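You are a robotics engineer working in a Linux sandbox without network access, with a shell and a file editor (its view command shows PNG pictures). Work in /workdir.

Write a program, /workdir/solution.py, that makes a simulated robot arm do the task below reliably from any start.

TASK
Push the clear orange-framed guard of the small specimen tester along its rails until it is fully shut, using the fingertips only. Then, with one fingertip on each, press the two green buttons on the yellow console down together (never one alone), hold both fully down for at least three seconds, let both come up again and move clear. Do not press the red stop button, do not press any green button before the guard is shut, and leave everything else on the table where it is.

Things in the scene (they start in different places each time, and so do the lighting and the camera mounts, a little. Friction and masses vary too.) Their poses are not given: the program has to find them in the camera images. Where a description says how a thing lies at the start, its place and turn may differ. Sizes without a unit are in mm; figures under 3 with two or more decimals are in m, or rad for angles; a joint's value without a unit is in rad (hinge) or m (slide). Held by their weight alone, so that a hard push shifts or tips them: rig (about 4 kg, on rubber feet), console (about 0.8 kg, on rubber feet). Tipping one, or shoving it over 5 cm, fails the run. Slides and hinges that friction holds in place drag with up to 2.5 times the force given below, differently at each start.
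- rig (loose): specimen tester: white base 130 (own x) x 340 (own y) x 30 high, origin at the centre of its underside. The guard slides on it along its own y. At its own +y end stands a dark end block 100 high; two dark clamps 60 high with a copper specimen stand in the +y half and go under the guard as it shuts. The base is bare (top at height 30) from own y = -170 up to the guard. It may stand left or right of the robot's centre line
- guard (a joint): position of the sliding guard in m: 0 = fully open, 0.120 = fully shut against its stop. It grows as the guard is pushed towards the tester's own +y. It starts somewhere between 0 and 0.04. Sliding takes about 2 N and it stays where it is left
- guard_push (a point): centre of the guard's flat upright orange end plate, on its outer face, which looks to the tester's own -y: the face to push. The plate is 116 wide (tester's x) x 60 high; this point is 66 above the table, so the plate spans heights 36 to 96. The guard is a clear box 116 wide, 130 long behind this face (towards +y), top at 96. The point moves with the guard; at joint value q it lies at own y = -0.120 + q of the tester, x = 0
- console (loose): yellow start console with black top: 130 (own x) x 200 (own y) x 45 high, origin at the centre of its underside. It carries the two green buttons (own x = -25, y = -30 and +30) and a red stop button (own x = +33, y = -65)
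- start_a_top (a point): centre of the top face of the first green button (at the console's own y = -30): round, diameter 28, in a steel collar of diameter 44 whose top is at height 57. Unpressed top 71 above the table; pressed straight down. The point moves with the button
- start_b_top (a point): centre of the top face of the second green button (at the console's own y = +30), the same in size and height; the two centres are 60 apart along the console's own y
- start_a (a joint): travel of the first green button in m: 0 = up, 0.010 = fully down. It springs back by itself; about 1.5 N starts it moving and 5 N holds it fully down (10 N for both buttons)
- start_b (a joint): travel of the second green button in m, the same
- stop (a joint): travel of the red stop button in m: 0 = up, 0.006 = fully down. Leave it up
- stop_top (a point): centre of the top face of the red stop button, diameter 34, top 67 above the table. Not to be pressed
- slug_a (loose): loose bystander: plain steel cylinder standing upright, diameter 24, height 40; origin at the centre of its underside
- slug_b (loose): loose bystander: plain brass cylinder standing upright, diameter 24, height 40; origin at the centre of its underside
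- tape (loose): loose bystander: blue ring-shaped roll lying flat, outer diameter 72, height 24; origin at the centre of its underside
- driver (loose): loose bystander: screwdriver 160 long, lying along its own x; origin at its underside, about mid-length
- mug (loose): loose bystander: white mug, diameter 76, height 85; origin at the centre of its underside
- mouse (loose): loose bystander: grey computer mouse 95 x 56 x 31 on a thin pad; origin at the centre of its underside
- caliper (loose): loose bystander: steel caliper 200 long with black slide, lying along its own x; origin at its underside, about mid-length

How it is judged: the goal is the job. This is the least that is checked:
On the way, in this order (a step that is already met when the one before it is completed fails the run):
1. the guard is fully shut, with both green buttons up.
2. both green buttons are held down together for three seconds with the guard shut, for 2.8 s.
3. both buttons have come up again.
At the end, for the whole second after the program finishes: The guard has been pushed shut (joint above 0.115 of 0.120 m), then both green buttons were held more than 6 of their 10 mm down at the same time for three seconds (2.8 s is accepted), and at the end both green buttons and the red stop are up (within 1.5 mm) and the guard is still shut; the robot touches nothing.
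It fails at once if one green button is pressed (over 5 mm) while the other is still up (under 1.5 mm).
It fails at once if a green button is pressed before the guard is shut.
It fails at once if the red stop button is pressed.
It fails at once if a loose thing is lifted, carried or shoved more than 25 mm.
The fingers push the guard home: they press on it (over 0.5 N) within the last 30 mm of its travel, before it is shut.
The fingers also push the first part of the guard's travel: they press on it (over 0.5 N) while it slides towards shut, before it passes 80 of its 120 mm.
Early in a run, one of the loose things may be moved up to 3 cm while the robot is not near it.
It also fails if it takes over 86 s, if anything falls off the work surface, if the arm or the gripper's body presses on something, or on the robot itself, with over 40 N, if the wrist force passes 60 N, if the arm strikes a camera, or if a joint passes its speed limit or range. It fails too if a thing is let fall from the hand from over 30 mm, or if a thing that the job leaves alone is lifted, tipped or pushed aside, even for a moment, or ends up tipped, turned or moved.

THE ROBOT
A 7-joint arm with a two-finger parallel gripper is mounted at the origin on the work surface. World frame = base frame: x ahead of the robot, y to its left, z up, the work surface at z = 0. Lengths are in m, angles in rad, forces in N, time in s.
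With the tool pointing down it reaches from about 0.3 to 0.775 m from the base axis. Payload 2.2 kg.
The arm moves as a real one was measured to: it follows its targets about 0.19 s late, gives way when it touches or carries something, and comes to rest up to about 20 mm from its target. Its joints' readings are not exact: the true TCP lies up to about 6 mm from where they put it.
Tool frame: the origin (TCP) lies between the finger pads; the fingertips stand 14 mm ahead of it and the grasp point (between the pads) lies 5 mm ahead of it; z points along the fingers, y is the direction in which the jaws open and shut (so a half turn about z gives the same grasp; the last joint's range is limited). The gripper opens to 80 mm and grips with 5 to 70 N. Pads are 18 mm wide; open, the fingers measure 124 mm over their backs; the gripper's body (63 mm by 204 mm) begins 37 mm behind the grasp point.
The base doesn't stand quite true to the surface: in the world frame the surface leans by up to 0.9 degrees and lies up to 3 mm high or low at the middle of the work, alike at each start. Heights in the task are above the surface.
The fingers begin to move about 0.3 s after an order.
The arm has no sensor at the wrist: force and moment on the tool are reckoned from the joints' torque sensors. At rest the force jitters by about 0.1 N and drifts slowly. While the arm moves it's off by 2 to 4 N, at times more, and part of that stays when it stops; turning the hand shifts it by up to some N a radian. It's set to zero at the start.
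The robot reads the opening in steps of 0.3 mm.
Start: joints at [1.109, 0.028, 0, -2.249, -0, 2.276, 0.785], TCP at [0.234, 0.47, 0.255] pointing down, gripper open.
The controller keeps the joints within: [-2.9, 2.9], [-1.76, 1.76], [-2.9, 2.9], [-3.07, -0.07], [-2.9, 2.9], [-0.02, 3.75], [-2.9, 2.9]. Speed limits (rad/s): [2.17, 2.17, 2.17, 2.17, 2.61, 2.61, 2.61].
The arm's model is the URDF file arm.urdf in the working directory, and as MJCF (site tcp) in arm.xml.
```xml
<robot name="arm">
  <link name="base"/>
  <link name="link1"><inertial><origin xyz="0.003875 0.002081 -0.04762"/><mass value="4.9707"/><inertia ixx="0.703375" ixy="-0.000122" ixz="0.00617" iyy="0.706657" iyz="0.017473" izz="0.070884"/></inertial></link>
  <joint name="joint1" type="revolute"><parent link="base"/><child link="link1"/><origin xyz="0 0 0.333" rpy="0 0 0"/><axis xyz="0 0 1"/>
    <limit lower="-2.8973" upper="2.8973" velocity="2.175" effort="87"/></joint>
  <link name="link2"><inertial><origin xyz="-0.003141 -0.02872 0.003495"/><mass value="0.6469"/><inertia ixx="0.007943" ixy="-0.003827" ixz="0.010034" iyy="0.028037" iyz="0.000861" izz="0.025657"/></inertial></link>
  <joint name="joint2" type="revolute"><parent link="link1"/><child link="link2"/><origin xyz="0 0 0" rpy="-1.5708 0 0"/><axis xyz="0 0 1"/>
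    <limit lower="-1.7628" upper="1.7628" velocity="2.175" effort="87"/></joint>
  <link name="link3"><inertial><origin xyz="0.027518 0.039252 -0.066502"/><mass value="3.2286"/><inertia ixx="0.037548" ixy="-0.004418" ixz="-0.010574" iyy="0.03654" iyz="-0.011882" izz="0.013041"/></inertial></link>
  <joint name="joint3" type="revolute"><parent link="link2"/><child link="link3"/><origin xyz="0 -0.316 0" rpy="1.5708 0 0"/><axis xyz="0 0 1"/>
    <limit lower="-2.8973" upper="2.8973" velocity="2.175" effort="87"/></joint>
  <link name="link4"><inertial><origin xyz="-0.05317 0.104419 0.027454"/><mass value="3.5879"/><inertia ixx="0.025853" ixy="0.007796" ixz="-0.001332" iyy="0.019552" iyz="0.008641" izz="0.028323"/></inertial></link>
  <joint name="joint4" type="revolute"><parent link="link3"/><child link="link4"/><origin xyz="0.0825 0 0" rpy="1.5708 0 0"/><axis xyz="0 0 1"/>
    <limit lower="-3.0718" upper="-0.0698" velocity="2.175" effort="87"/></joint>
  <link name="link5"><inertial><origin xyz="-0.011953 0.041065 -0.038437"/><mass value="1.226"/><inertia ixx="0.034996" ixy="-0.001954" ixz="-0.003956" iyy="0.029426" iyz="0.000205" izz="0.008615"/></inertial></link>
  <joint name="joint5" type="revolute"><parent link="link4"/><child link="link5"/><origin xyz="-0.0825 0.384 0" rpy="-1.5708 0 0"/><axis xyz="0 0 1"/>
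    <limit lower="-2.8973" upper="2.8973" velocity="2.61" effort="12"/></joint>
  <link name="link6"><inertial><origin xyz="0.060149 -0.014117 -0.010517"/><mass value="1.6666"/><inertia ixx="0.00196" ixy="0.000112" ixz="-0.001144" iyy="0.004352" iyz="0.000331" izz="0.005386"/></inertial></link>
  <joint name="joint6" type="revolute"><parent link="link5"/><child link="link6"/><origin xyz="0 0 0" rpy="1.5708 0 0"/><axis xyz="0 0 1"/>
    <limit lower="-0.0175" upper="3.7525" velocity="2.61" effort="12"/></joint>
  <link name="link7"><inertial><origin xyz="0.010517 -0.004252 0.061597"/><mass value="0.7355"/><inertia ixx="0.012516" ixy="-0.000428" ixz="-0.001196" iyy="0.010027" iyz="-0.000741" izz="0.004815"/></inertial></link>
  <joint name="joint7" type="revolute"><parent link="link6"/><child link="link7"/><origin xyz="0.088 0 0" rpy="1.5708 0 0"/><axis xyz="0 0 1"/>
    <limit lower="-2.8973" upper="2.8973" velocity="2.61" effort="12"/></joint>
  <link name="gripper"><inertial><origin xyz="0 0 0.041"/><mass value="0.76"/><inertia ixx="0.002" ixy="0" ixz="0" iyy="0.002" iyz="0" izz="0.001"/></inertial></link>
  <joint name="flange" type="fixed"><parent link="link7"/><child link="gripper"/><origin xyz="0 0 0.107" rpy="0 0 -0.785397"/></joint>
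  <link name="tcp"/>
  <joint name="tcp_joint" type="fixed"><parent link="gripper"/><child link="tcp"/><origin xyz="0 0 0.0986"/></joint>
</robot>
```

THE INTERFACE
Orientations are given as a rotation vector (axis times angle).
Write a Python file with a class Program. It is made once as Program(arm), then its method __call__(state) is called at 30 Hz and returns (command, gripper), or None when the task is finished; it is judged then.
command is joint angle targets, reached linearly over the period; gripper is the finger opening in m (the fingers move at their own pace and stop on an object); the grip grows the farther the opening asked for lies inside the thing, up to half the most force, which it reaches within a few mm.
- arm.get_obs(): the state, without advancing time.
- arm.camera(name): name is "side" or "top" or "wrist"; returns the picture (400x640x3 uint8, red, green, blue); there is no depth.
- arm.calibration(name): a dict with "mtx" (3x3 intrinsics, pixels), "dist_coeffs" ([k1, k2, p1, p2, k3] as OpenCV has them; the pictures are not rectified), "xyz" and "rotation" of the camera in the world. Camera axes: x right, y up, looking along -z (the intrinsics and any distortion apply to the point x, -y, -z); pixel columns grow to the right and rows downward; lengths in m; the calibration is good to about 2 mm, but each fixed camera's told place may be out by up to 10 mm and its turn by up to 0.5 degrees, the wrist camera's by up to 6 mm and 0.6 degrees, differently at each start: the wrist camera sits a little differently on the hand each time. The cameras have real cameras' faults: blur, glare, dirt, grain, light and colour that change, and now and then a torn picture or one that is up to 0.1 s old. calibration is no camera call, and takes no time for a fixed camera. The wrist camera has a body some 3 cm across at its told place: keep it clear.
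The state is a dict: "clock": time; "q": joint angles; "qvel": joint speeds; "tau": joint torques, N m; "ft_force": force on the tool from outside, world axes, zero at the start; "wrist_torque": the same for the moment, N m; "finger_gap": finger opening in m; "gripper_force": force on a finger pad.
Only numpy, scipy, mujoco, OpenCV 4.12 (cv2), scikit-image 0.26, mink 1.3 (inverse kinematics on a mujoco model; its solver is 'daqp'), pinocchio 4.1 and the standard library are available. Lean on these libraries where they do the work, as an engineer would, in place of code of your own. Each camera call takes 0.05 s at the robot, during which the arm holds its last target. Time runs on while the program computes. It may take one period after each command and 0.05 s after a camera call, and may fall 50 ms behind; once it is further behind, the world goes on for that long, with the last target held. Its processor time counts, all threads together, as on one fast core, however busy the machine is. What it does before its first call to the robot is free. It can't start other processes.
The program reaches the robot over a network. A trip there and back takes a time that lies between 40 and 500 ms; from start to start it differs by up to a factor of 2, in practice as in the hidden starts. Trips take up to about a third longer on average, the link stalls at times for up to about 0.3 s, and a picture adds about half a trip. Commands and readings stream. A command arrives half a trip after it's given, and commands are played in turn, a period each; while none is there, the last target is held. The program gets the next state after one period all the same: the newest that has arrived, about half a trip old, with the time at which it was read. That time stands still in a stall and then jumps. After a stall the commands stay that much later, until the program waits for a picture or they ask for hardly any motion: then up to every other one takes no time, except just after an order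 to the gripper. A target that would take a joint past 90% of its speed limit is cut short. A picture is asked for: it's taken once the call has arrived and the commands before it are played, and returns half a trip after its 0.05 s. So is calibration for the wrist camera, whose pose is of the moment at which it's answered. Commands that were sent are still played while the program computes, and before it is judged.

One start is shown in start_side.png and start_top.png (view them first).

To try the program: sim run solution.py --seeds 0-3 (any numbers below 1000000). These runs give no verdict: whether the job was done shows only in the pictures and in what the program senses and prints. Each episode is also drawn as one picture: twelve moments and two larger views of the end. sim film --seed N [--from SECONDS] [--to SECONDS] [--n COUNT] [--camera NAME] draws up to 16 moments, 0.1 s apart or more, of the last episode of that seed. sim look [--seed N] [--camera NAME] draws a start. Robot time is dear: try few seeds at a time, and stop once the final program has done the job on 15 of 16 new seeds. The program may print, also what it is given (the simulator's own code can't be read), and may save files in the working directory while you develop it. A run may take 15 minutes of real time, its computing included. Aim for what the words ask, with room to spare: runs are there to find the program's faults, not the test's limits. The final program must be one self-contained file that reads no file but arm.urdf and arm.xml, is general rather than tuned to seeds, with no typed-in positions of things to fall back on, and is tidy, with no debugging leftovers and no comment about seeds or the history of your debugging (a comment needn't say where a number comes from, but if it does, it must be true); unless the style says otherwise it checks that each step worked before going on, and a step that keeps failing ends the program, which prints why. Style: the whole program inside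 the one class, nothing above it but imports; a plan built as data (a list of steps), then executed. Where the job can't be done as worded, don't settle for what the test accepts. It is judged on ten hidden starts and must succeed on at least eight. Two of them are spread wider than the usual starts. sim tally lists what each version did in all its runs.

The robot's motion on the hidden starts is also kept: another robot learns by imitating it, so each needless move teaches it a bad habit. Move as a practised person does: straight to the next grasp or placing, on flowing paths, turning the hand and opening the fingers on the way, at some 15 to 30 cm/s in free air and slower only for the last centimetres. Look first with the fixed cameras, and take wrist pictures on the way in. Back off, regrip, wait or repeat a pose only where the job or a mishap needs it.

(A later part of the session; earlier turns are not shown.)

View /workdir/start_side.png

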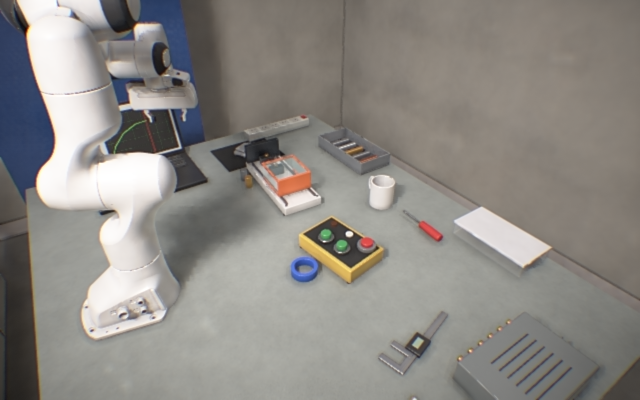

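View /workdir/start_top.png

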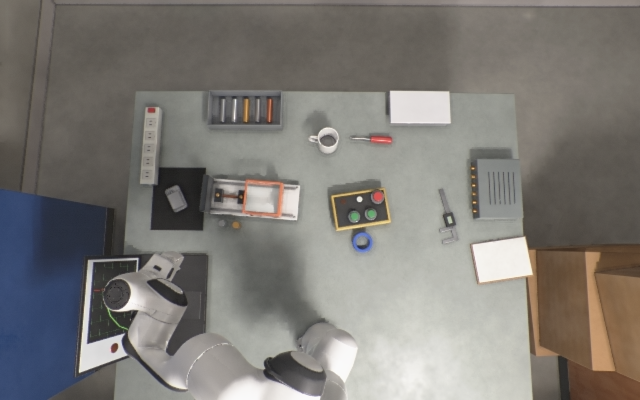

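```bash
cd /workdir; cat > t2.py <<'E'
import pickle,glob,cv2,numpy as np,mujoco,sys
np.set_printoptions(precision=1,suppress=True,linewidth=200,floatmode='fixed')
m=mujoco.MjModel.from_xml_path('arm.xml');d=mujoco.MjData(m)
def fk(q):
    d.qpos[:]=q;mujoco.mj_kinematics(m,d);R=d.site_xmat[0].reshape(3,3).copy();return d.site_xpos[0]+.014*R[:,2],R
for f in sorted(glob.glob('data/p1*'))[:2]:
    log,pics,info=pickle.load(open(f,'rb'));print(f)
    for n,im,c,a,b in pics: print(n,round(a['clock'],2),round(b['clock'],2),end='; ')
    print()
    for st,q,pose,tag in log[::8]:
        p,R=fk(st['q'])
        print('%5.2f %-5s'%(st['clock'],tag),pose[:3]*1e3,(p-pose[:3])*1e3,(st['q']-q)*1e3,st['ft_force'])
E
python t2.py
```

```text
data/p1_0.518_0.172.pkl
top 0.0 0.27; side 0.27 0.68; wrist 0.68 1.07; wrist 5.37 5.78; wrist 8.3 8.72; wrist 15.32 15.75; side 15.98 16.37; wrist 18.17 18.57; wrist 22.32 22.74; wrist 24.97 25.37; wrist 27.59 28.0; wrist 33.73 34.12; side 34.35 34.75; 
 0.00 go    [233.8 469.8 238.2] [-0.0  0.0  0.0] [-0.1  2.3  0.1  4.1  0.0 -6.7  0.0] [0.0 0.0 0.0]
 1.65 go    [235.9 466.5 237.9] [-2.1  3.3  0.3] [  6.4   8.5   0.1  13.6  -0.0 -12.5   7.1] [0.1 0.1 0.1]
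 1.92 go    [246.2 450.6 236.3] [-12.4  19.0   0.8] [ 38.3  39.4   0.1  57.5  -0.8 -39.9  42.8] [ 0.7 -0.0 -0.2]
 2.18 go    [267.4 417.7 233.0] [-31.8  49.2   2.2] [103.2  94.5   0.1 136.6  -6.9 -93.4 123.5] [-0.1  1.5 -0.9]
 2.45 go    [298.8 368.9 228.2] [-47.1  82.5  -0.1] [ 176.6  152.0    0.1  205.6  -29.4 -134.4  223.4] [-1.6  1.9 -1.5]
 2.72 go    [337.5 308.9 222.3] [-57.1 105.8   1.3] [ 246.5  155.9   -0.6  213.4  -85.2 -149.4  339.1] [-1.4  1.7 -2.1]
 2.98 go    [378.7 244.9 215.9] [-62.1 115.2   3.5] [ 293.0  104.1   -3.1  155.8 -159.5 -130.6  446.6] [-0.6  2.1 -0.5]
 3.25 go    [417.4 184.9 210.0] [-61.2 110.4   4.1] [ 294.1   25.8   -5.3   61.2 -205.8  -80.7  487.1] [-0.5  0.2  1.0]
 3.52 go    [448.9 136.0 205.2] [-54.1  92.9   3.7] [ 250.3  -38.2   -6.0  -22.7 -194.6  -26.1  430.1] [-2.5  2.1 -0.1]
 3.78 go    [470.0 103.1 201.9] [-44.9  65.3   5.9] [ 178.1  -80.2   -6.3  -72.4 -139.4    2.5  305.0] [-0.9 -0.1 -0.0]
 4.05 go    [480.3  87.2 200.3] [-33.0  34.8   3.1] [101.1 -75.9  -6.3 -79.8 -80.2  15.9 171.7] [-2.0  2.2  0.0]
 4.31 go    [482.4  83.9 200.0] [-16.1  11.3  -0.5] [ 41.5 -37.6  -6.3 -47.5 -39.9  18.7  74.6] [ 0.2  0.5 -1.4]
 4.58 go    [482.4  83.9 200.0] [-6.2 -0.3 -3.4] [ 13.2 -10.1  -6.3 -23.3 -22.1  18.7  29.7] [-1.1  0.2 -0.4]
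 4.85 go    [482.4  83.9 200.0] [-4.2 -1.3 -3.8] [ 10.4  -4.5  -6.3 -17.9 -19.9  18.7  24.4] [-1.9  0.1 -0.2]
 5.09 go    [482.4  83.9 200.0] [-4.2 -1.3 -3.7] [ 10.4  -4.5  -6.3 -17.7 -19.9  18.7  24.4] [-1.9  0.4 -0.2]
 5.37 go    [482.4  83.9 200.0] [-4.2 -1.3 -3.7] [ 10.4  -4.6  -6.3 -17.7 -19.9  18.7  24.4] [-1.7  0.2 -0.1]
 6.28 go    [482.3  83.5 189.0] [-4.0 -0.9  7.2] [  7.0 -28.5  -6.3 -13.1 -40.4  -7.4  45.8] [-1.9  0.3 -0.1]
 6.53 go    [481.7  82.2 150.5] [-3.6  0.6 45.4] [  -7.1 -118.9   -6.3   -7.3 -125.7  -94.8  131.1] [-1.9 -0.0  0.2]
 6.81 go    [481.0  80.4 102.4] [-4.5  2.4 80.4] [ -29.0 -216.8   -6.3  -25.1 -236.2 -177.3  233.7] [-2.8  1.3  0.5]
 7.07 go    [480.6  79.4  73.7] [-3.6 -0.6 69.8] [ -38.2 -201.1   -4.2  -50.0 -239.1 -138.2  227.3] [-2.2  0.7  0.3]
 7.33 go    [480.5  79.3  70.0] [-9.1 -2.5 24.2] [ -18.9  -87.1   -2.6  -44.1 -107.6  -53.4   99.9] [-1.1 -0.4 -1.1]
 7.61 go    [480.5  79.3  70.0] [-7.7 -2.7 -1.1] [ -8.6  -9.6  -2.6 -13.9 -30.6 -22.7  25.5] [ 0.7  1.0 -0.5]
 7.88 go    [480.5  79.3  70.0] [-5.1 -2.3 -2.6] [ -8.4  -0.5  -2.6  -4.7 -24.8 -21.7  20.6] [ 1.3  1.6 -0.4]
 8.14 go    [480.5  79.3  70.0] [-4.7 -2.3 -2.4] [ -8.4  -0.5  -2.6  -4.0 -24.5 -21.7  20.6] [ 1.2  1.5 -0.1]
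 9.05 push  [480.8  80.0  70.0] [-5.0 -3.0 -2.4] [ -9.8  -1.2  -2.6  -5.1 -24.1 -21.9  18.7] [ 1.1  1.3 -0.4]
 9.30 push  [486.1  92.9  70.0] [-10.2 -15.9  -2.4] [-34.6 -14.0  -2.6 -24.1 -15.6 -25.0 -14.5] [ 1.2  1.4 -0.2]
 9.57 push  [497.2 120.6  70.0] [-20.6 -41.5  -1.8] [-80.2 -43.2  -2.6 -66.1   8.7 -29.6 -88.5] [ 0.4  0.5 -0.4]
 9.84 push  [507.9 147.0  70.0] [-26.7 -54.9   0.2] [ -98.8  -67.4   -2.6  -96.7   39.4  -31.3 -157.2] [-0.0 -1.4  1.1]
10.12 push  [512.3 157.8  70.0] [-21.3 -41.0   0.6] [ -68.5  -55.9   -2.5  -79.8   51.8  -23.0 -133.1] [-1.8 -2.5  2.2]
10.38 push  [512.4 158.1  70.0] [-11.4 -17.1   0.3] [-27.5 -27.7  -2.5 -37.7  28.5 -19.7 -66.9] [-2.2 -2.8  2.2]
10.65 push  [512.4 158.1  70.0] [-6.7 -6.3  0.0] [-10.6 -13.9  -2.5 -16.9  19.6 -19.5 -41.7] [-2.3 -1.3  3.0]
10.91 creep [513.9 161.8  70.0] [-8.1 -9.7  0.0] [-15.6 -17.9  -2.5 -23.2  24.7 -19.4 -52.0] [-2.4 -1.3  3.1]
11.18 creep [515.9 166.7  70.0] [-10.0 -14.5   0.1] [-22.7 -23.9  -2.5 -32.5  30.6 -19.0 -64.9] [-2.8 -1.6  2.6]
11.44 creep [517.9 171.7  70.0] [-10.7 -16.3   0.1] [-25.0 -26.3  -2.5 -36.5  31.2 -18.6 -67.6] [-3.3 -1.8  1.8]
11.72 creep [519.9 176.6  70.0] [-10.5 -16.0   0.0] [-23.9 -25.9  -2.5 -36.1  31.4 -18.1 -66.8] [-2.6 -1.5  2.0]
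11.97 creep [521.9 181.6  70.0] [-10.6 -16.2  -0.0] [-23.6 -26.2  -2.5 -36.7  31.9 -17.5 -67.2] [-1.6 -2.0  1.3]
12.23 creep [523.9 186.5  70.0] [-10.6 -16.4  -0.1] [-23.4 -26.5  -2.5 -37.6  32.5 -16.7 -67.7] [-1.8 -1.6  1.2]
12.52 creep [525.9 191.5  70.0] [-10.4 -16.2  -0.1] [-22.4 -26.2  -2.5 -37.5  32.4 -15.8 -66.7] [-2.0 -1.2  1.4]
12.76 creep [527.9 196.4  70.0] [-10.6 -16.7  -0.1] [-22.6 -26.9  -2.5 -39.0  33.4 -14.8 -68.1] [-2.0 -0.7  2.0]
13.05 creep [529.9 201.4  70.0] [-10.4 -16.4  -0.2] [-21.4 -26.5  -2.5 -38.7  33.0 -13.7 -66.6] [-1.3 -1.8  2.2]
13.32 creep [531.9 206.3  70.0] [-10.3 -16.4  -0.2] [-20.8 -26.6  -2.5 -39.4  33.3 -12.5 -66.5] [-2.3 -2.8  2.2]
13.57 creep [533.9 211.3  70.0] [-10.4 -16.8  -0.3] [-20.6 -27.2  -2.5 -40.8  34.0 -11.1 -67.4] [-5.3 -4.2  3.3]
13.84 creep [535.9 216.2  70.0] [-12.3 -21.5  -0.3] [-26.5 -33.6  -2.5 -51.4  32.3  -9.6 -70.5] [-6.1 -6.0  4.3]
14.12 creep [537.9 221.1  70.0] [-14.3 -26.3  -0.3] [-32.3 -40.4  -2.5 -62.5  30.1  -8.0 -73.1] [-7.7 -8.3  5.3]
14.37 held  [539.4 224.8  70.0] [-15.8 -29.8  -0.3] [-36.6 -45.5  -2.5 -71.0  26.7  -6.7 -73.4] [ -9.7 -10.3   6.3]
14.64 held  [539.4 224.8  70.0] [-15.8 -29.7  -0.2] [-36.6 -45.5  -2.5 -71.0  15.7  -6.7 -61.5] [-11.4 -13.6   7.1]
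14.91 held  [539.4 224.8  70.0] [-15.7 -29.7  -0.2] [-36.0 -45.5  -3.1 -71.0  11.0  -6.7 -56.5] [-12.2 -13.7   7.6]
15.18 held  [539.4 224.8  70.0] [-15.7 -29.7  -0.2] [-36.0 -45.5  -3.1 -71.0  11.0  -6.7 -56.5] [-12.2 -13.7   7.7]
16.40 away  [539.1 224.2  70.2] [-15.5 -29.1  -0.4] [-35.1 -44.1  -3.1 -69.3  10.3  -6.7 -55.0] [-12.3 -13.9   7.5]
16.72 away  [534.6 213.1  76.8] [-11.0 -18.0  -7.0] [-19.1 -12.2  -3.1 -38.3   9.7  -1.3 -39.4] [-12.2 -13.6   7.9]
16.99 away  [527.8 196.2 110.7] [ -3.0  -1.7 -40.9] [ 16.5  96.7  -4.8  24.9  78.3  46.2 -79.4] [ -4.6 -11.2   2.1]
17.27 away  [524.7 188.5 168.5] [  4.1   3.8 -97.3] [  47.5  242.3   -9.5   60.8  192.0  153.2 -182.7] [-3.5 -4.9 -2.8]
17.53 away  [524.4 187.8 199.0] [  10.1    2.3 -100.1] [  39.9  245.4   -9.5   48.0  152.1  177.1 -160.1] [-2.9 -2.6 -4.5]
17.78 away  [524.4 187.8 200.0] [ 15.5   5.7 -32.2] [ 19.9 103.1  -9.5  43.4  56.8  65.2 -66.2] [-1.9  2.2  2.1]
18.07 away  [524.4 187.8 200.0] [ 9.1  3.1 -1.9] [ 11.7  23.6  -9.5  20.8  24.5  18.1 -33.9] [0.2 1.3 2.0]
18.99 away  [524.2 186.2 199.9] [ 5.7  3.5 -5.2] [ 13.9  24.5  -9.5  14.6  25.6  16.8 -38.6] [-0.1 -0.2  0.6]
19.25 away  [522.5 171.0 198.6] [ 7.4 18.6 -3.9] [ 35.7  38.7  -9.5  37.9  48.6   5.2 -84.9] [ 0.1 -0.0  0.6]
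19.52 away  [518.4 134.1 195.4] [11.4 51.9 -1.9] [  86.8   68.2   -9.5   83.6  100.2  -15.1 -182.8] [0.3 0.7 0.6]
19.79 away  [512.2  77.4 190.5] [16.9 87.7 -1.9] [ 150.2   94.0   -9.5  117.5  159.0  -25.2 -289.6] [-0.8  1.4  1.2]
20.06 away  [504.7   9.5 184.6] [ 20.0 112.5   0.4] [ 206.3   79.7   -9.5  100.1  191.4   -7.8 -353.9] [0.4 2.7 0.5]
20.31 away  [497.3 -57.5 178.8] [ 20.8 121.2   2.4] [ 235.8   36.3   -9.5   40.1  177.2   35.1 -353.2] [ 0.3  0.1 -0.1]
20.59 away  [ 491.3 -112.1  174.1] [ 18.8 100.9   1.4] [ 204.3   -7.3   -9.5  -27.4  118.1   83.0 -275.3] [ 2.4  0.9 -0.8]
20.86 away  [ 487.5 -146.3  171.2] [10.9 70.0  0.8] [ 143.9  -35.6   -9.5  -67.4   68.6   97.5 -191.0] [ 1.6 -2.2  0.2]
21.12 away  [ 486.1 -159.1  170.1] [-0.1 35.0  0.3] [  72.3  -40.7   -9.5  -68.8   37.1   72.7 -110.8] [ 1.3 -1.6 -0.3]
21.38 away  [ 486.0 -160.0  170.0] [-2.7  9.3 -1.9] [ 22.9 -18.4  -9.5 -39.5  23.2  46.1 -56.7] [ 1.7 -1.3  1.1]
21.66 away  [ 486.0 -160.0  170.0] [-2.1  1.1 -4.1] [  8.1  -3.5  -9.5 -23.5  19.9  37.1 -35.8] [ 2.4 -0.4 -1.9]
21.93 away  [ 486.0 -160.0  170.0] [-1.8  0.9 -4.2] [  8.1  -2.2  -9.5 -21.8  19.7  36.1 -32.3] [ 2.5 -0.1 -1.5]
22.18 away  [ 486.0 -160.0  170.0] [-1.8  0.9 -4.2] [  8.1  -2.2  -9.5 -21.8  19.7  36.0 -32.1] [ 2.5 -0.1 -1.6]
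23.10 away  [ 486.0 -160.0  168.2] [-1.8  0.9 -2.4] [  8.1  -5.8  -9.5 -21.0  19.7  31.6 -32.1] [ 2.6 -0.0 -1.7]
23.37 away  [ 486.0 -160.0  151.2] [-1.8  0.9 14.6] [  8.1 -41.5  -9.5 -14.5  19.7 -10.6 -32.1] [ 2.7 -0.1 -1.3]
23.63 away  [ 486.0 -160.0  128.2] [-2.8  1.2 34.4] [  8.1 -86.1  -9.5  -9.5  19.7 -66.5 -32.0] [ 2.5 -1.9 -1.1]
23.90 away  [ 486.0 -160.0  120.0] [-5.8  2.1 25.7] [  8.1 -69.0  -9.5  -8.8  19.7 -70.9 -31.8] [ 2.2 -2.1 -1.6]
24.06 away  [ 486.0 -160.0  120.0] [-5.6  1.8 11.4] [  8.1 -35.4  -9.5  -8.8  19.7 -40.2 -31.8] [ 2.8 -2.6 -3.4]
24.43 away  [ 486.0 -160.0  120.0] [-6.1  1.8 -3.7] [  8.1  -0.2  -9.5  -8.1  19.7 -10.7 -31.8] [ 3.8 -3.6 -0.4]
24.70 away  [ 486.0 -160.0  120.0] [-5.1  1.5 -2.9] [  8.1  -0.2  -9.5  -5.9  19.7 -10.7 -31.8] [ 2.9 -2.7 -0.8]
24.97 away  [ 486.0 -160.0  120.0] [-5.1  1.5 -2.9] [  8.1  -0.2  -9.5  -5.9  19.7 -10.8 -31.8] [ 2.9 -2.6 -0.4]
25.87 away  [ 486.0 -160.0  115.1] [-5.1  1.5  2.0] [  8.1 -11.7  -9.5  -5.8  19.7 -22.3 -31.8] [ 2.8 -2.7 -0.5]
26.13 away  [ 486.0 -160.0  101.3] [-5.1  1.5 15.8] [  8.1 -44.6  -9.5  -6.4  19.7 -54.7 -31.8] [ 2.8 -2.8 -0.7]
26.38 away  [ 486.0 -160.0   91.1] [-4.8  1.3 22.4] [  8.1 -60.9  -9.5  -7.8  19.7 -67.9 -31.8] [ 2.5 -3.2 -0.5]
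26.66 away  [ 486.0 -160.0   90.0] [-5.1  1.2  8.2] [  8.1 -27.3  -9.5  -8.0  19.7 -34.5 -31.8] [ 1.2 -3.3 -1.1]
26.92 away  [ 486.0 -160.0   90.0] [-6.1  1.3 -1.8] [  8.1  -4.0  -9.5  -8.0  19.7 -13.8 -31.8] [ 1.6 -4.4 -1.5]
27.20 away  [ 486.0 -160.0   90.0] [-5.6  1.2 -2.2] [  8.1  -2.3  -9.5  -6.6  19.7 -12.7 -31.8] [ 1.8 -3.9 -1.3]
27.47 away  [ 486.0 -160.0   90.0] [-5.4  1.1 -2.1] [  8.1  -2.3  -9.5  -6.3  19.7 -12.7 -31.8] [ 2.0 -3.7 -1.5]
28.35 press [ 486.0 -160.0   87.5] [-5.4  1.1  0.4] [  8.1  -8.5  -9.5  -6.8  19.7 -18.4 -31.8] [ 1.9 -3.9 -1.6]
28.42 press [ 486.0 -160.0   83.5] [-5.4  1.1  4.4] [  8.1 -18.5  -9.5  -7.7  19.7 -27.5 -31.8] [ 1.8 -3.5 -1.3]
28.88 press [ 486.0 -160.0   79.5] [-5.6  1.1  8.0] [  8.1 -27.6  -9.5  -8.8  19.7 -36.0 -31.8] [ 2.1 -3.4 -1.4]
29.15 press [ 486.0 -160.0   75.5] [-5.5  1.1 10.1] [  8.1 -33.0  -9.5  -9.9  19.7 -39.5 -31.8] [ 2.1 -4.0 -1.3]
29.43 press [ 486.0 -160.0   71.5] [-5.9  1.1  9.5] [  8.1 -32.4  -9.5 -11.2  19.7 -37.8 -31.8] [ 2.0 -3.4 -1.7]
29.68 press [ 486.0 -160.0   67.5] [-6.2  1.2  9.6] [  8.1 -33.2  -9.5 -12.6  19.7 -37.4 -31.8] [ 2.3 -3.1 -2.1]
29.95 press [ 486.0 -160.0   63.5] [-6.2  1.1 11.4] [  8.1 -38.1  -9.5 -13.9  19.7 -40.3 -31.6] [ 1.2 -1.9  0.1]
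30.15 press [ 486.0 -160.0   59.5] [-6.2  1.1 14.4] [  8.1 -45.8  -9.5 -15.6  19.7 -45.8 -31.4] [ 0.9 -1.7  2.3]
30.48 press [ 486.0 -160.0   55.5] [-6.2  1.1 16.1] [  8.1 -50.7  -9.5 -17.4  19.7 -47.8 -31.3] [ 1.3 -1.2  3.9]
30.75 press [ 486.0 -160.0   51.5] [-6.1  1.1 18.0] [  8.1 -56.1  -9.4 -19.4  19.7 -50.2 -31.2] [ 0.3 -0.8  6.0]
31.02 press [ 486.0 -160.0   47.5] [-6.1  1.1 20.0] [  8.1 -61.5  -9.3 -21.5  19.7 -52.4 -31.2] [ 0.2 -1.2  7.7]
31.28 press [ 486.0 -160.0   43.5] [-6.1  1.0 22.5] [  8.1 -68.3  -9.3 -23.7  19.7 -56.0 -30.8] [-1.6 -0.4 12.2]
31.54 press [ 486.0 -160.0   39.5] [-6.1  1.0 26.4] [  8.1 -78.9  -9.3 -26.0  19.7 -64.2 -30.7] [-2.1 -0.2 13.2]
31.82 hold  [ 486.0 -160.0   37.5] [-6.1  1.0 28.3] [  8.1 -83.9  -9.3 -27.3  19.2 -67.8 -30.0] [-3.5  0.4 16.3]
32.09 hold  [ 486.0 -160.0   37.5] [-6.1  1.0 28.2] [  8.1 -83.6  -9.3 -27.3  18.4 -67.3 -29.0] [-4.9  1.0 19.0]
32.36 hold  [ 486.0 -160.0   37.5] [-6.0  1.0 28.1] [  8.1 -83.3  -9.3 -27.3  17.6 -67.0 -28.1] [-5.9  1.4 21.3]
32.61 hold  [ 486.0 -160.0   37.5] [-6.0  1.0 28.1] [  8.1 -83.3  -9.3 -27.3  17.5 -67.0 -28.1] [-6.0  1.4 21.3]
32.88 hold  [ 486.0 -160.0   37.5] [-6.0  1.0 28.1] [  8.1 -83.3  -9.3 -27.2  17.5 -67.0 -28.1] [-6.0  1.4 21.3]
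33.14 hold  [ 486.0 -160.0   37.5] [-6.0  1.0 28.1] [  8.1 -83.3  -9.3 -27.2  17.5 -67.0 -28.1] [-6.1  1.4 21.2]
33.42 hold  [ 486.0 -160.0   37.5] [-6.0  1.0 28.1] [  8.1 -83.3  -9.3 -27.2  17.5 -67.0 -28.1] [-6.1  1.3 21.2]
33.69 hold  [ 486.0 -160.0   37.5] [-6.0  1.0 28.1] [  8.1 -83.3  -9.3 -27.3  17.5 -67.0 -28.1] [-6.3  1.7 21.0]
34.98 up    [ 486.0 -160.0   44.5] [-6.0  1.0 21.1] [  8.1 -64.8  -9.3 -23.1  17.5 -52.5 -28.1] [-6.1  1.5 21.4]
35.25 up    [ 486.0 -160.0   75.2] [-6.0  1.0 -9.6] [  8.1  15.2  -9.3  -9.6  17.5  13.9 -28.1] [-6.3  1.4 21.6]
35.51 up    [ 486.0 -160.0  117.2] [ -5.8   0.9 -51.2] [  8.1 116.9  -9.2  -3.7  17.5 110.7 -28.1] [-2.8 -0.3 10.3]
35.77 up    [ 486.0 -160.0  145.1] [ -3.1   0.2 -68.1] [  8.1 155.7  -9.2  -7.4  17.5 160.8 -28.1] [ 1.9 -3.1 -1.2]
36.05 up    [ 486.0 -160.0  150.0] [  4.4  -1.8 -36.5] [  8.1  90.9  -9.2   5.3  17.5  92.8 -28.1] [ 2.9 -2.9  1.5]
36.32 up    [ 486.0 -160.0  150.0] [ 5.0 -1.6 -9.6] [  8.1  29.3  -9.2   5.9  17.5  35.9 -28.1] [ 3.1 -1.0 -0.7]
data/p1_0.566_-0.268.pkl
top 0.0 0.23; side 0.23 0.56; wrist 0.56 0.87; wrist 5.14 5.48; wrist 7.97 8.32; wrist 14.14 14.5; side 14.68 15.0; wrist 16.79 17.13; wrist 20.82 21.18; wrist 23.36 23.68; wrist 25.87 26.2; wrist 32.2 32.55; side 32.73 33.05; 
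 0.00 go    [233.8 469.8 238.2] [-0.0  0.0  0.0] [-0.1  2.3  0.1  4.2  0.0 -6.7  0.0] [0.0 0.0 0.0]
 1.41 go    [237.0 462.8 237.9] [-3.2  7.0  0.3] [ 11.5  16.3   0.1  23.5  -0.1 -14.5  19.4] [-0.1  0.1  0.1]
 1.68 go    [252.4 428.9 236.3] [-18.7  40.6   0.6] [ 70.5  83.4   0.1 110.6  -2.4 -49.3 117.8] [0.1 0.3 0.2]
 1.94 go    [284.3 358.7 233.0] [-43.5 100.3  -1.6] [ 190.7  198.2    0.1  243.9  -19.4 -100.7  316.1] [0.0 1.7 1.2]
 2.22 go    [331.6 254.5 228.2] [-60.5 157.5  -2.6] [ 349.6  253.9   -0.9  289.0  -77.9 -100.9  574.8] [ 0.4  1.6 -0.7]
 2.47 go    [389.7 126.4 222.3] [-76.0 202.5   1.3] [ 531.8  144.4   -6.4  163.4 -157.4  -43.2  861.8] [-0.4  2.0 -0.9]
 2.74 go    [451.7 -10.0 215.9] [-84.9 212.0   5.3] [ 568.3 -133.8  -13.4 -138.4 -135.8   66.5  888.6] [ 0.4  2.0 -1.6]
 3.02 go    [ 509.9 -138.0  210.0] [-92.8 195.8   9.5] [ 432.6 -381.8  -14.6 -457.6  -33.9  217.5  651.2] [1.7 1.8 1.2]
 3.27 go    [ 557.2 -242.3  205.2] [-94.7 172.9  15.3] [ 279.4 -484.8  -14.6 -648.4   26.0  311.7  417.1] [ 1.3  2.0 -0.1]
 3.54 go    [ 589.1 -312.4  201.9] [-73.2 130.1  13.5] [ 156.0 -442.1  -14.6 -661.3   53.6  324.7  230.2] [ 3.0  3.3 -2.7]
 3.81 go    [ 604.4 -346.3  200.3] [-45.9  75.2   4.7] [  74.5 -320.4  -14.6 -524.3   44.9  259.6  107.0] [ 0.6  4.0 -2.2]
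 4.06 go    [ 607.6 -353.4  200.0] [-22.7  30.2  -1.8] [  29.1 -163.7  -14.6 -286.0   28.9  142.9   37.5] [ 1.2  2.8 -1.3]
 4.33 go    [ 607.6 -353.4  200.0] [-6.8  6.1 -6.6] [ 10.2 -42.7 -14.6 -91.7  20.3  54.0   9.0] [ 0.6  3.1 -1.1]
 4.60 go    [ 607.6 -353.4  200.0] [-1.1  2.3 -7.4] [  9.2 -11.6 -13.8 -40.2  18.1  34.2   7.3] [ 0.2  2.7 -2.2]
 4.86 go    [ 607.6 -353.4  200.0] [-0.3  1.9 -6.0] [  9.2 -10.0 -13.5 -33.9  17.7  30.8   7.3] [ 0.2  2.8 -1.4]
 5.14 go    [ 607.6 -353.4  200.0] [-0.2  1.9 -5.9] [  9.2  -9.9 -13.6 -33.5  17.6  30.6   7.3] [ 0.3  2.6 -1.2]
 5.93 go    [ 607.8 -353.8  189.0] [-0.4  2.3  5.0] [  9.1 -20.5 -13.6 -23.9  17.2  10.5  10.4] [ 0.2  2.7 -1.3]
 6.21 go    [ 608.5 -355.1  150.5] [-1.3  3.8 42.1] [  8.9 -63.1 -13.6  -2.1  15.5 -55.1  20.7] [-0.3  2.9 -0.5]
 6.47 go    [ 609.3 -356.8  102.4] [-4.5  6.7 72.4] [   8.8 -107.5  -13.5   -0.4   12.8 -120.8   27.9] [ 0.8  3.2 -0.4]
 6.73 go    [ 609.8 -357.8   73.7] [-3.5  4.9 54.7] [  8.8 -88.2 -13.6 -12.8  11.1 -92.6  22.8] [1.9 2.6 0.0]
 7.00 go    [ 609.8 -357.9   70.0] [-5.2  4.2 11.1] [  8.8 -25.5 -13.6 -15.1  10.9 -33.3  12.8] [4.5 3.1 0.2]
 7.26 go    [ 609.8 -357.9   70.0] [-6.3  4.1 -5.4] [  8.7  -1.0 -13.6 -14.7  10.9 -10.7   9.2] [ 1.9  1.3 -0.3]
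 7.53 go    [ 609.8 -357.9   70.0] [-5.3  3.7 -4.3] [  8.7  -0.9 -13.4 -11.7  10.9 -10.7   9.2] [ 0.9  1.8 -0.0]
 7.80 go    [ 609.8 -357.9   70.0] [-5.3  3.6 -4.2] [  8.7  -0.9 -13.4 -11.5  10.9 -10.7   9.2] [0.9 1.7 0.4]
 8.61 push  [ 609.5 -357.2   70.0] [-4.9  2.9 -4.2] [  8.1   2.1 -13.4  -6.0  10.6 -13.3   9.1] [1.1 1.7 0.2]
 8.88 push  [ 603.4 -344.6   70.0] [ 1.2 -9.6 -4.2] [ -2.5  52.5 -13.4  86.6   5.3 -56.4   7.2] [1.0 1.7 0.3]
 9.13 push  [ 590.3 -317.8   70.0] [ 15.3 -35.2  -4.4] [ -26.3  143.9  -10.6  253.9   -6.8 -132.7    1.2] [1.1 0.8 0.6]
 9.41 push  [ 577.8 -292.2   70.0] [ 27.5 -55.9  -7.0] [ -47.5  189.2   -5.2  327.8  -19.6 -140.6   -6.1] [ 2.7 -2.3  2.0]
 9.67 push  [ 572.7 -281.8   70.0] [ 22.4 -43.6  -7.3] [-35.3 139.3  -4.3 234.6 -25.1 -95.2  -9.5] [ 3.8 -1.8  2.4]
 9.94 push  [ 572.6 -281.5   70.0] [ 11.1 -19.3  -7.7] [-11.4  71.5  -4.1 109.3 -18.5 -40.6  -9.6] [ 1.8 -0.9 -0.5]
10.21 push  [ 572.6 -281.5   70.0] [  7.0 -10.7  -7.8] [ -5.2  49.1  -2.2  67.4 -13.1 -21.8  -9.6] [ 5.2 -0.9 -0.7]
10.47 creep [ 570.8 -277.9   70.0] [  8.5 -13.8  -7.8] [ -8.9  56.6  -2.0  80.9 -13.5 -27.6 -10.8] [ 5.3 -1.0 -0.6]
10.75 creep [ 568.5 -273.1   70.0] [ 10.6 -18.0  -7.9] [-13.8  66.9  -1.5  99.6 -15.3 -35.9 -12.4] [ 5.7 -1.4 -0.2]
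11.01 creep [ 566.1 -268.3   70.0] [ 11.3 -19.0  -7.9] [-15.5  69.2  -0.9 103.3 -15.8 -37.5 -14.1] [ 6.1 -1.0 -0.5]
11.28 creep [ 563.8 -263.5   70.0] [ 11.3 -18.7  -8.0] [-15.4  68.4  -0.9 101.3 -15.8 -36.8 -15.9] [ 6.0 -1.8 -1.0]
11.54 creep [ 561.5 -258.7   70.0] [ 11.5 -18.8  -8.1] [-15.7  68.4  -0.9 100.9 -15.7 -36.6 -17.6] [ 6.5 -1.3 -0.7]
11.81 creep [ 559.1 -253.9   70.0] [ 11.6 -18.7  -8.2] [-15.9  68.1  -0.9  99.8 -15.4 -36.1 -19.4] [ 5.8 -1.6 -1.8]
12.07 creep [ 556.8 -249.1   70.0] [ 11.8 -18.7  -8.3] [-16.1  67.9  -0.9  98.8 -15.2 -35.6 -21.2] [ 6.4 -2.4 -1.1]
12.35 creep [ 554.5 -244.3   70.0] [ 12.6 -20.0  -8.3] [-17.3  68.1  -0.9  98.5 -15.8 -30.7 -23.1] [ 7.4 -3.8 -1.1]
12.61 creep [ 552.1 -239.5   70.0] [ 14.9 -24.6  -8.3] [-21.5  72.5  -0.9 105.6 -18.3 -23.3 -25.0] [ 8.1 -5.2 -0.7]
12.86 creep [ 549.8 -234.7   70.0] [ 17.2 -29.2  -8.3] [-25.8  77.2  -0.9 113.3 -21.1 -16.8 -26.1] [ 8.7 -7.1 -0.9]
13.13 held  [ 547.7 -230.6   70.0] [ 19.3 -33.2  -8.3] [-29.4  80.1  -0.9 117.4 -23.6  -7.6 -26.2] [10.3 -9.9 -1.1]
13.41 held  [ 547.7 -230.6   70.0] [ 17.0 -30.0  -8.3] [-26.3  71.1  -0.9 100.7 -21.8   0.7 -25.0] [ 9.4 -9.4 -0.7]
13.68 held  [ 547.7 -230.6   70.0] [ 14.3 -26.0  -8.4] [-22.6  62.6  -0.9  85.3 -20.8   3.4 -23.9] [ 9.9 -7.7 -1.3]
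13.95 held  [ 547.7 -230.6   70.0] [ 14.1 -25.8  -8.4] [-22.4  61.9  -0.9  84.0 -20.4   4.4 -23.9] [ 9.9 -7.7 -1.3]
15.07 away  [ 547.9 -230.8   70.1] [ 14.0 -25.5  -8.5] [-22.1  61.4  -0.9  82.9 -20.2   5.0 -23.8] [ 9.9 -7.5 -1.4]
15.33 away  [ 552.3 -239.9   75.0] [  9.6 -16.4 -13.4] [-11.3  50.7  -0.9  47.9 -13.1  30.2 -22.0] [ 9.8 -7.6 -1.5]
15.53 away  [ 560.5 -256.6  104.4] [  1.2  -0.0 -42.8] [  8.8  64.1  -1.5 -18.8   3.5 111.4 -25.8] [ 5.2 -6.0  0.1]
15.87 away  [ 564.7 -265.4  161.7] [ -5.7   6.9 -95.6] [ 18.7 121.3  -4.7 -72.9  18.3 215.3 -41.5] [ 1.3 -1.1 -3.9]
16.13 away  [ 565.3 -266.5  197.8] [ -1.1   5.3 -94.6] [ 14.9 125.3  -4.7 -57.4  24.1 183.0 -50.0] [ 1.5  1.3 -1.8]
16.41 away  [ 565.3 -266.5  200.0] [  4.3   0.2 -31.8] [  5.1  47.0  -4.7 -12.0  22.5  63.7 -36.5] [1.7 1.3 0.7]
16.67 away  [ 565.3 -266.5  200.0] [ 3.6  0.1 -6.3] [  3.1   9.2  -4.7  -4.3  19.5  23.9 -28.9] [0.6 3.4 0.8]
17.46 away  [ 565.0 -265.3  199.9] [ 3.5 -1.0 -6.3] [  1.8  12.5  -4.7   1.5  17.2  18.4 -33.8] [0.7 3.3 0.5]
17.72 away  [ 561.8 -248.7  198.8] [  6.7 -17.6  -5.2] [ -17.1   57.0   -4.7   78.6   -1.3  -36.9 -105.5] [0.6 3.5 0.3]
17.98 away  [ 553.3 -204.5  195.9] [ 14.7 -60.4  -3.3] [ -75.2  163.1   -3.6  258.6  -42.8 -177.2 -277.3] [-0.2  2.8  0.4]
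18.25 away  [ 539.6 -133.8  191.2] [  27.5 -107.4   -4.8] [-165.3  261.6    0.8  412.5  -61.8 -315.9 -509.0] [2.8 0.1 0.4]
18.52 away  [522.7 -46.9 185.4] [  41.6 -135.4   -3.2] [-255.4  260.6    3.9  407.8   20.1 -328.8 -780.5] [ 1.6  1.5 -0.1]
18.78 away  [505.7  41.0 179.5] [  45.0 -137.1   -1.2] [-294.3  170.1    6.6  260.5  158.4 -198.2 -984.0] [-0.1  0.9 -1.4]
19.06 away  [491.5 114.5 174.6] [  35.1 -113.3   -0.7] [-255.3   58.5    8.5   78.8  169.1  -29.1 -924.9] [ 0.3 -0.8 -1.3]
19.32 away  [482.2 162.3 171.4] [ 22.1 -81.1  -0.9] [-182.1   -1.8    9.0  -13.3   70.8   35.9 -659.7] [ 0.3  1.5 -0.4]
19.58 away  [478.4 182.0 170.1] [ 10.3 -37.6  -0.5] [ -87.6  -16.9    9.1  -35.9   17.8   54.2 -307.2] [-1.2 -0.2 -0.2]
19.85 away  [478.0 184.0 170.0] [-1.6 -8.8 -2.7] [-26.0 -14.1   9.1 -35.3  12.9  44.0 -97.2] [-2.2 -1.1 -1.2]
20.11 away  [478.0 184.0 170.0] [-2.9 -0.9 -3.8] [-10.6  -5.6   9.1 -25.1  12.9  35.9 -34.8] [-2.1 -0.7 -1.1]
20.38 away  [478.0 184.0 170.0] [-2.3 -0.7 -4.1] [-10.6  -3.2   9.1 -22.7  12.9  35.1 -29.3] [-2.1 -0.8 -0.9]
20.65 away  [478.0 184.0 170.0] [-2.3 -0.7 -4.1] [-10.6  -3.2   9.1 -22.6  12.9  35.0 -28.9] [-2.3 -1.0 -1.2]
21.46 away  [478.0 184.0 169.0] [-2.3 -0.7 -3.1] [-10.6  -5.1   9.1 -22.2  12.9  32.6 -28.9] [-2.5 -0.9 -0.9]
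21.73 away  [478.0 184.0 154.1] [-2.3 -0.7 11.8] [-10.6 -36.1   9.1 -16.3  12.9  -4.3 -28.9] [-2.5 -1.3 -0.9]
21.99 away  [478.0 184.0 130.5] [-3.5 -1.2 31.5] [-10.6 -80.3   9.1 -10.7  12.9 -61.8 -28.8] [-2.7 -0.8 -1.1]
22.25 away  [478.0 184.0 120.1] [-6.2 -2.2 24.8] [-10.6 -67.5   9.1  -9.7  12.9 -69.8 -28.6] [-1.5 -0.4  0.7]
22.52 away  [478.0 184.0 120.0] [-6.2 -2.3  1.9] [-10.6 -14.1   9.1  -9.7  12.9 -21.6 -28.6] [-2.2  0.2  1.3]
22.79 away  [478.0 184.0 120.0] [-6.2 -2.3 -3.6] [-10.6  -0.6   9.1  -8.3  12.9 -11.6 -28.6] [-1.9  1.5  1.4]
23.05 away  [478.0 184.0 120.0] [-5.3 -1.9 -3.0] [-10.6  -0.6   9.1  -6.4  12.9 -11.6 -28.6] [-2.2  2.2  1.4]
23.32 away  [478.0 184.0 120.0] [-5.3 -1.9 -3.0] [-10.6  -0.6   9.1  -6.4  12.9 -11.6 -28.6] [-2.2  1.8  1.4]
24.10 away  [478.0 184.0 116.3] [-5.3 -1.9  0.7] [-10.6  -9.1   9.1  -6.3  12.9 -20.2 -28.6] [-2.3  1.8  1.8]
24.37 away  [478.0 184.0 103.1] [-5.3 -1.9 13.9] [-10.6 -40.5   9.1  -6.7  12.9 -51.2 -28.6] [-1.9  2.1  1.7]
24.63 away  [478.0 184.0  91.7] [-4.9 -1.8 20.3] [-10.6 -56.3   9.1  -8.2  12.9 -63.8 -28.6] [-0.9  1.8  1.7]
24.90 away  [478.0 184.0  90.0] [-5.3 -2.0  7.2] [-10.6 -25.4   9.1  -8.5  12.9 -33.3 -28.6] [-1.1  0.8  1.1]
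25.17 away  [478.0 184.0  90.0] [-6.2 -2.3 -2.2] [-10.6  -3.5   9.1  -8.4  12.9 -14.1 -28.6] [-0.5  1.3  0.9]
25.43 away  [478.0 184.0  90.0] [-5.6 -2.1 -2.2] [-10.6  -2.6   9.1  -7.0  12.9 -13.6 -28.6] [-0.5  1.5  1.3]
25.69 away  [478.0 184.0  90.0] [-5.5 -2.1 -2.1] [-10.6  -2.6   9.1  -6.7  12.9 -13.6 -28.6] [-0.5  1.7  0.9]
26.50 press [478.0 184.0  88.0] [-5.5 -2.1 -0.1] [-10.6  -7.5   9.1  -7.1  12.9 -18.1 -28.6] [-0.6  1.6  0.9]
26.77 press [478.0 184.0  84.0] [-5.5 -2.1  3.9] [-10.6 -17.4   9.1  -8.0  12.9 -27.2 -28.6] [-0.6  1.5  1.1]
27.03 press [478.0 184.0  80.0] [-5.5 -2.1  5.9] [-10.6 -22.8   9.1  -9.0  12.9 -31.1 -28.6] [-0.7  1.9  0.6]
27.30 press [478.0 184.0  76.0] [-5.9 -2.2  5.5] [-10.6 -22.4   9.1 -10.2  12.9 -29.9 -28.6] [-0.8  0.8 -0.5]
27.57 press [478.0 184.0  72.0] [-6.2 -2.4  5.4] [-10.6 -22.8   9.1 -11.5  12.9 -29.2 -28.6] [-1.6  0.9 -0.6]
27.83 press [478.0 184.0  68.0] [-6.2 -2.4  5.5] [-10.6 -23.4   9.1 -11.9  12.9 -29.2 -28.6] [-1.1  1.1  0.3]
28.10 press [478.0 184.0  64.0] [-6.2 -2.4  6.4] [-10.6 -25.5   9.1 -12.4  12.9 -30.9 -28.5] [-1.3  1.1  2.0]
28.37 press [478.0 184.0  60.0] [-6.1 -2.4  9.5] [-10.6 -33.6   9.1 -14.0  12.9 -36.7 -28.0] [-1.7  0.6  3.3]
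28.63 press [478.0 184.0  56.0] [-6.1 -2.4 11.4] [-10.6 -38.9   9.1 -15.9  12.9 -39.1 -27.8] [-2.6  0.4  4.5]
28.91 press [478.0 184.0  52.0] [-6.1 -2.4 13.3] [-10.6 -44.1   9.1 -17.8  12.9 -41.2 -27.6] [-2.9  0.4  5.3]
29.17 press [478.0 184.0  48.0] [-6.1 -2.4 15.3] [-10.6 -49.8   9.1 -19.9  12.9 -43.8 -27.5] [-2.7  1.4  6.6]
29.44 press [478.0 184.0  44.0] [-6.1 -2.4 17.2] [-10.6 -55.1   9.1 -22.1  12.9 -45.7 -27.3] [-4.4  0.9  9.2]
29.71 press [478.0 184.0  40.0] [-6.0 -2.4 21.1] [-10.6 -65.4   9.1 -24.4  12.9 -53.3 -26.4] [-5.3  0.6 12.0]
29.98 press [478.0 184.0  36.0] [-6.0 -2.4 24.9] [-10.6 -75.7   9.1 -26.9  12.9 -60.8 -25.6] [-7.0  0.1 14.8]
30.23 hold  [478.0 184.0  33.0] [-6.0 -2.3 27.8] [-10.6 -83.3   9.1 -28.8  12.9 -66.3 -24.8] [-8.0 -0.5 17.5]
30.50 hold  [478.0 184.0  33.0] [-5.9 -2.3 27.6] [-10.5 -82.9   9.1 -28.8  12.9 -65.6 -24.0] [-9.3 -0.3 20.4]
30.77 hold  [478.0 184.0  33.0] [-5.9 -2.3 27.6] [-10.5 -82.9   9.1 -28.8  12.9 -65.5 -23.8] [-9.3 -0.4 20.0]
31.03 hold  [478.0 184.0  33.0] [-5.9 -2.3 27.6] [-10.5 -82.9   9.1 -28.8  12.9 -65.5 -23.8] [-9.2 -0.4 20.3]
31.30 hold  [478.0 184.0  33.0] [-5.9 -2.3 27.6] [-10.5 -82.9   9.1 -28.8  12.9 -65.5 -23.8] [-9.2 -0.6 20.3]
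31.57 hold  [478.0 184.0  33.0] [-5.9 -2.3 27.6] [-10.5 -82.9   9.1 -28.8  12.9 -65.5 -23.8] [-9.3 -0.4 20.2]
31.83 hold  [478.0 184.0  33.0] [-5.9 -2.3 27.6] [-10.5 -82.9   9.1 -28.8  12.9 -65.5 -23.8] [-9.4 -0.2 20.4]
32.10 hold  [478.0 184.0  33.0] [-5.9 -2.3 27.6] [-10.5 -82.9   9.1 -28.8  12.9 -65.5 -23.8] [-9.4 -0.5 20.0]
33.21 up    [478.0 184.0  36.3] [-5.9 -2.3 24.3] [-10.5 -74.0   9.1 -26.7  12.9 -58.7 -23.8] [-9.3 -0.2 20.4]
33.48 up    [478.0 184.0  62.2] [-5.9 -2.3 -1.5] [-10.5  -5.9   9.1 -13.1  12.9  -4.2 -23.8] [-9.4 -0.6 20.3]
33.75 up    [478.0 184.0 105.4] [ -5.6  -2.2 -44.2] [-10.5 100.9   9.1  -2.6  12.9  93.3 -23.8] [-6.1  0.1  9.7]
34.02 up    [478.0 184.0 140.1] [ -2.0  -0.8 -66.4] [-10.5 154.2   9.1  -4.4  12.9 159.5 -23.8] [-0.6 -0.3 -2.1]
34.29 up    [478.0 184.0 150.0] [  4.2   1.7 -40.4] [-10.5  99.8   9.1   6.0  12.9  99.6 -23.8] [-1.6 -0.1  0.4]
34.56 up    [478.0 184.0 150.0] [  4.8   2.0 -10.4] [-10.5  31.3   9.1   6.5  12.9  36.0 -23.8] [-2.4  0.6  1.3]
34.82 up    [478.0 184.0 150.0] [ 4.7  2.0 -6.7] [-10.5  22.6   9.1   6.5  12.9  28.0 -23.8] [-2.2  0.1  0.6]
```

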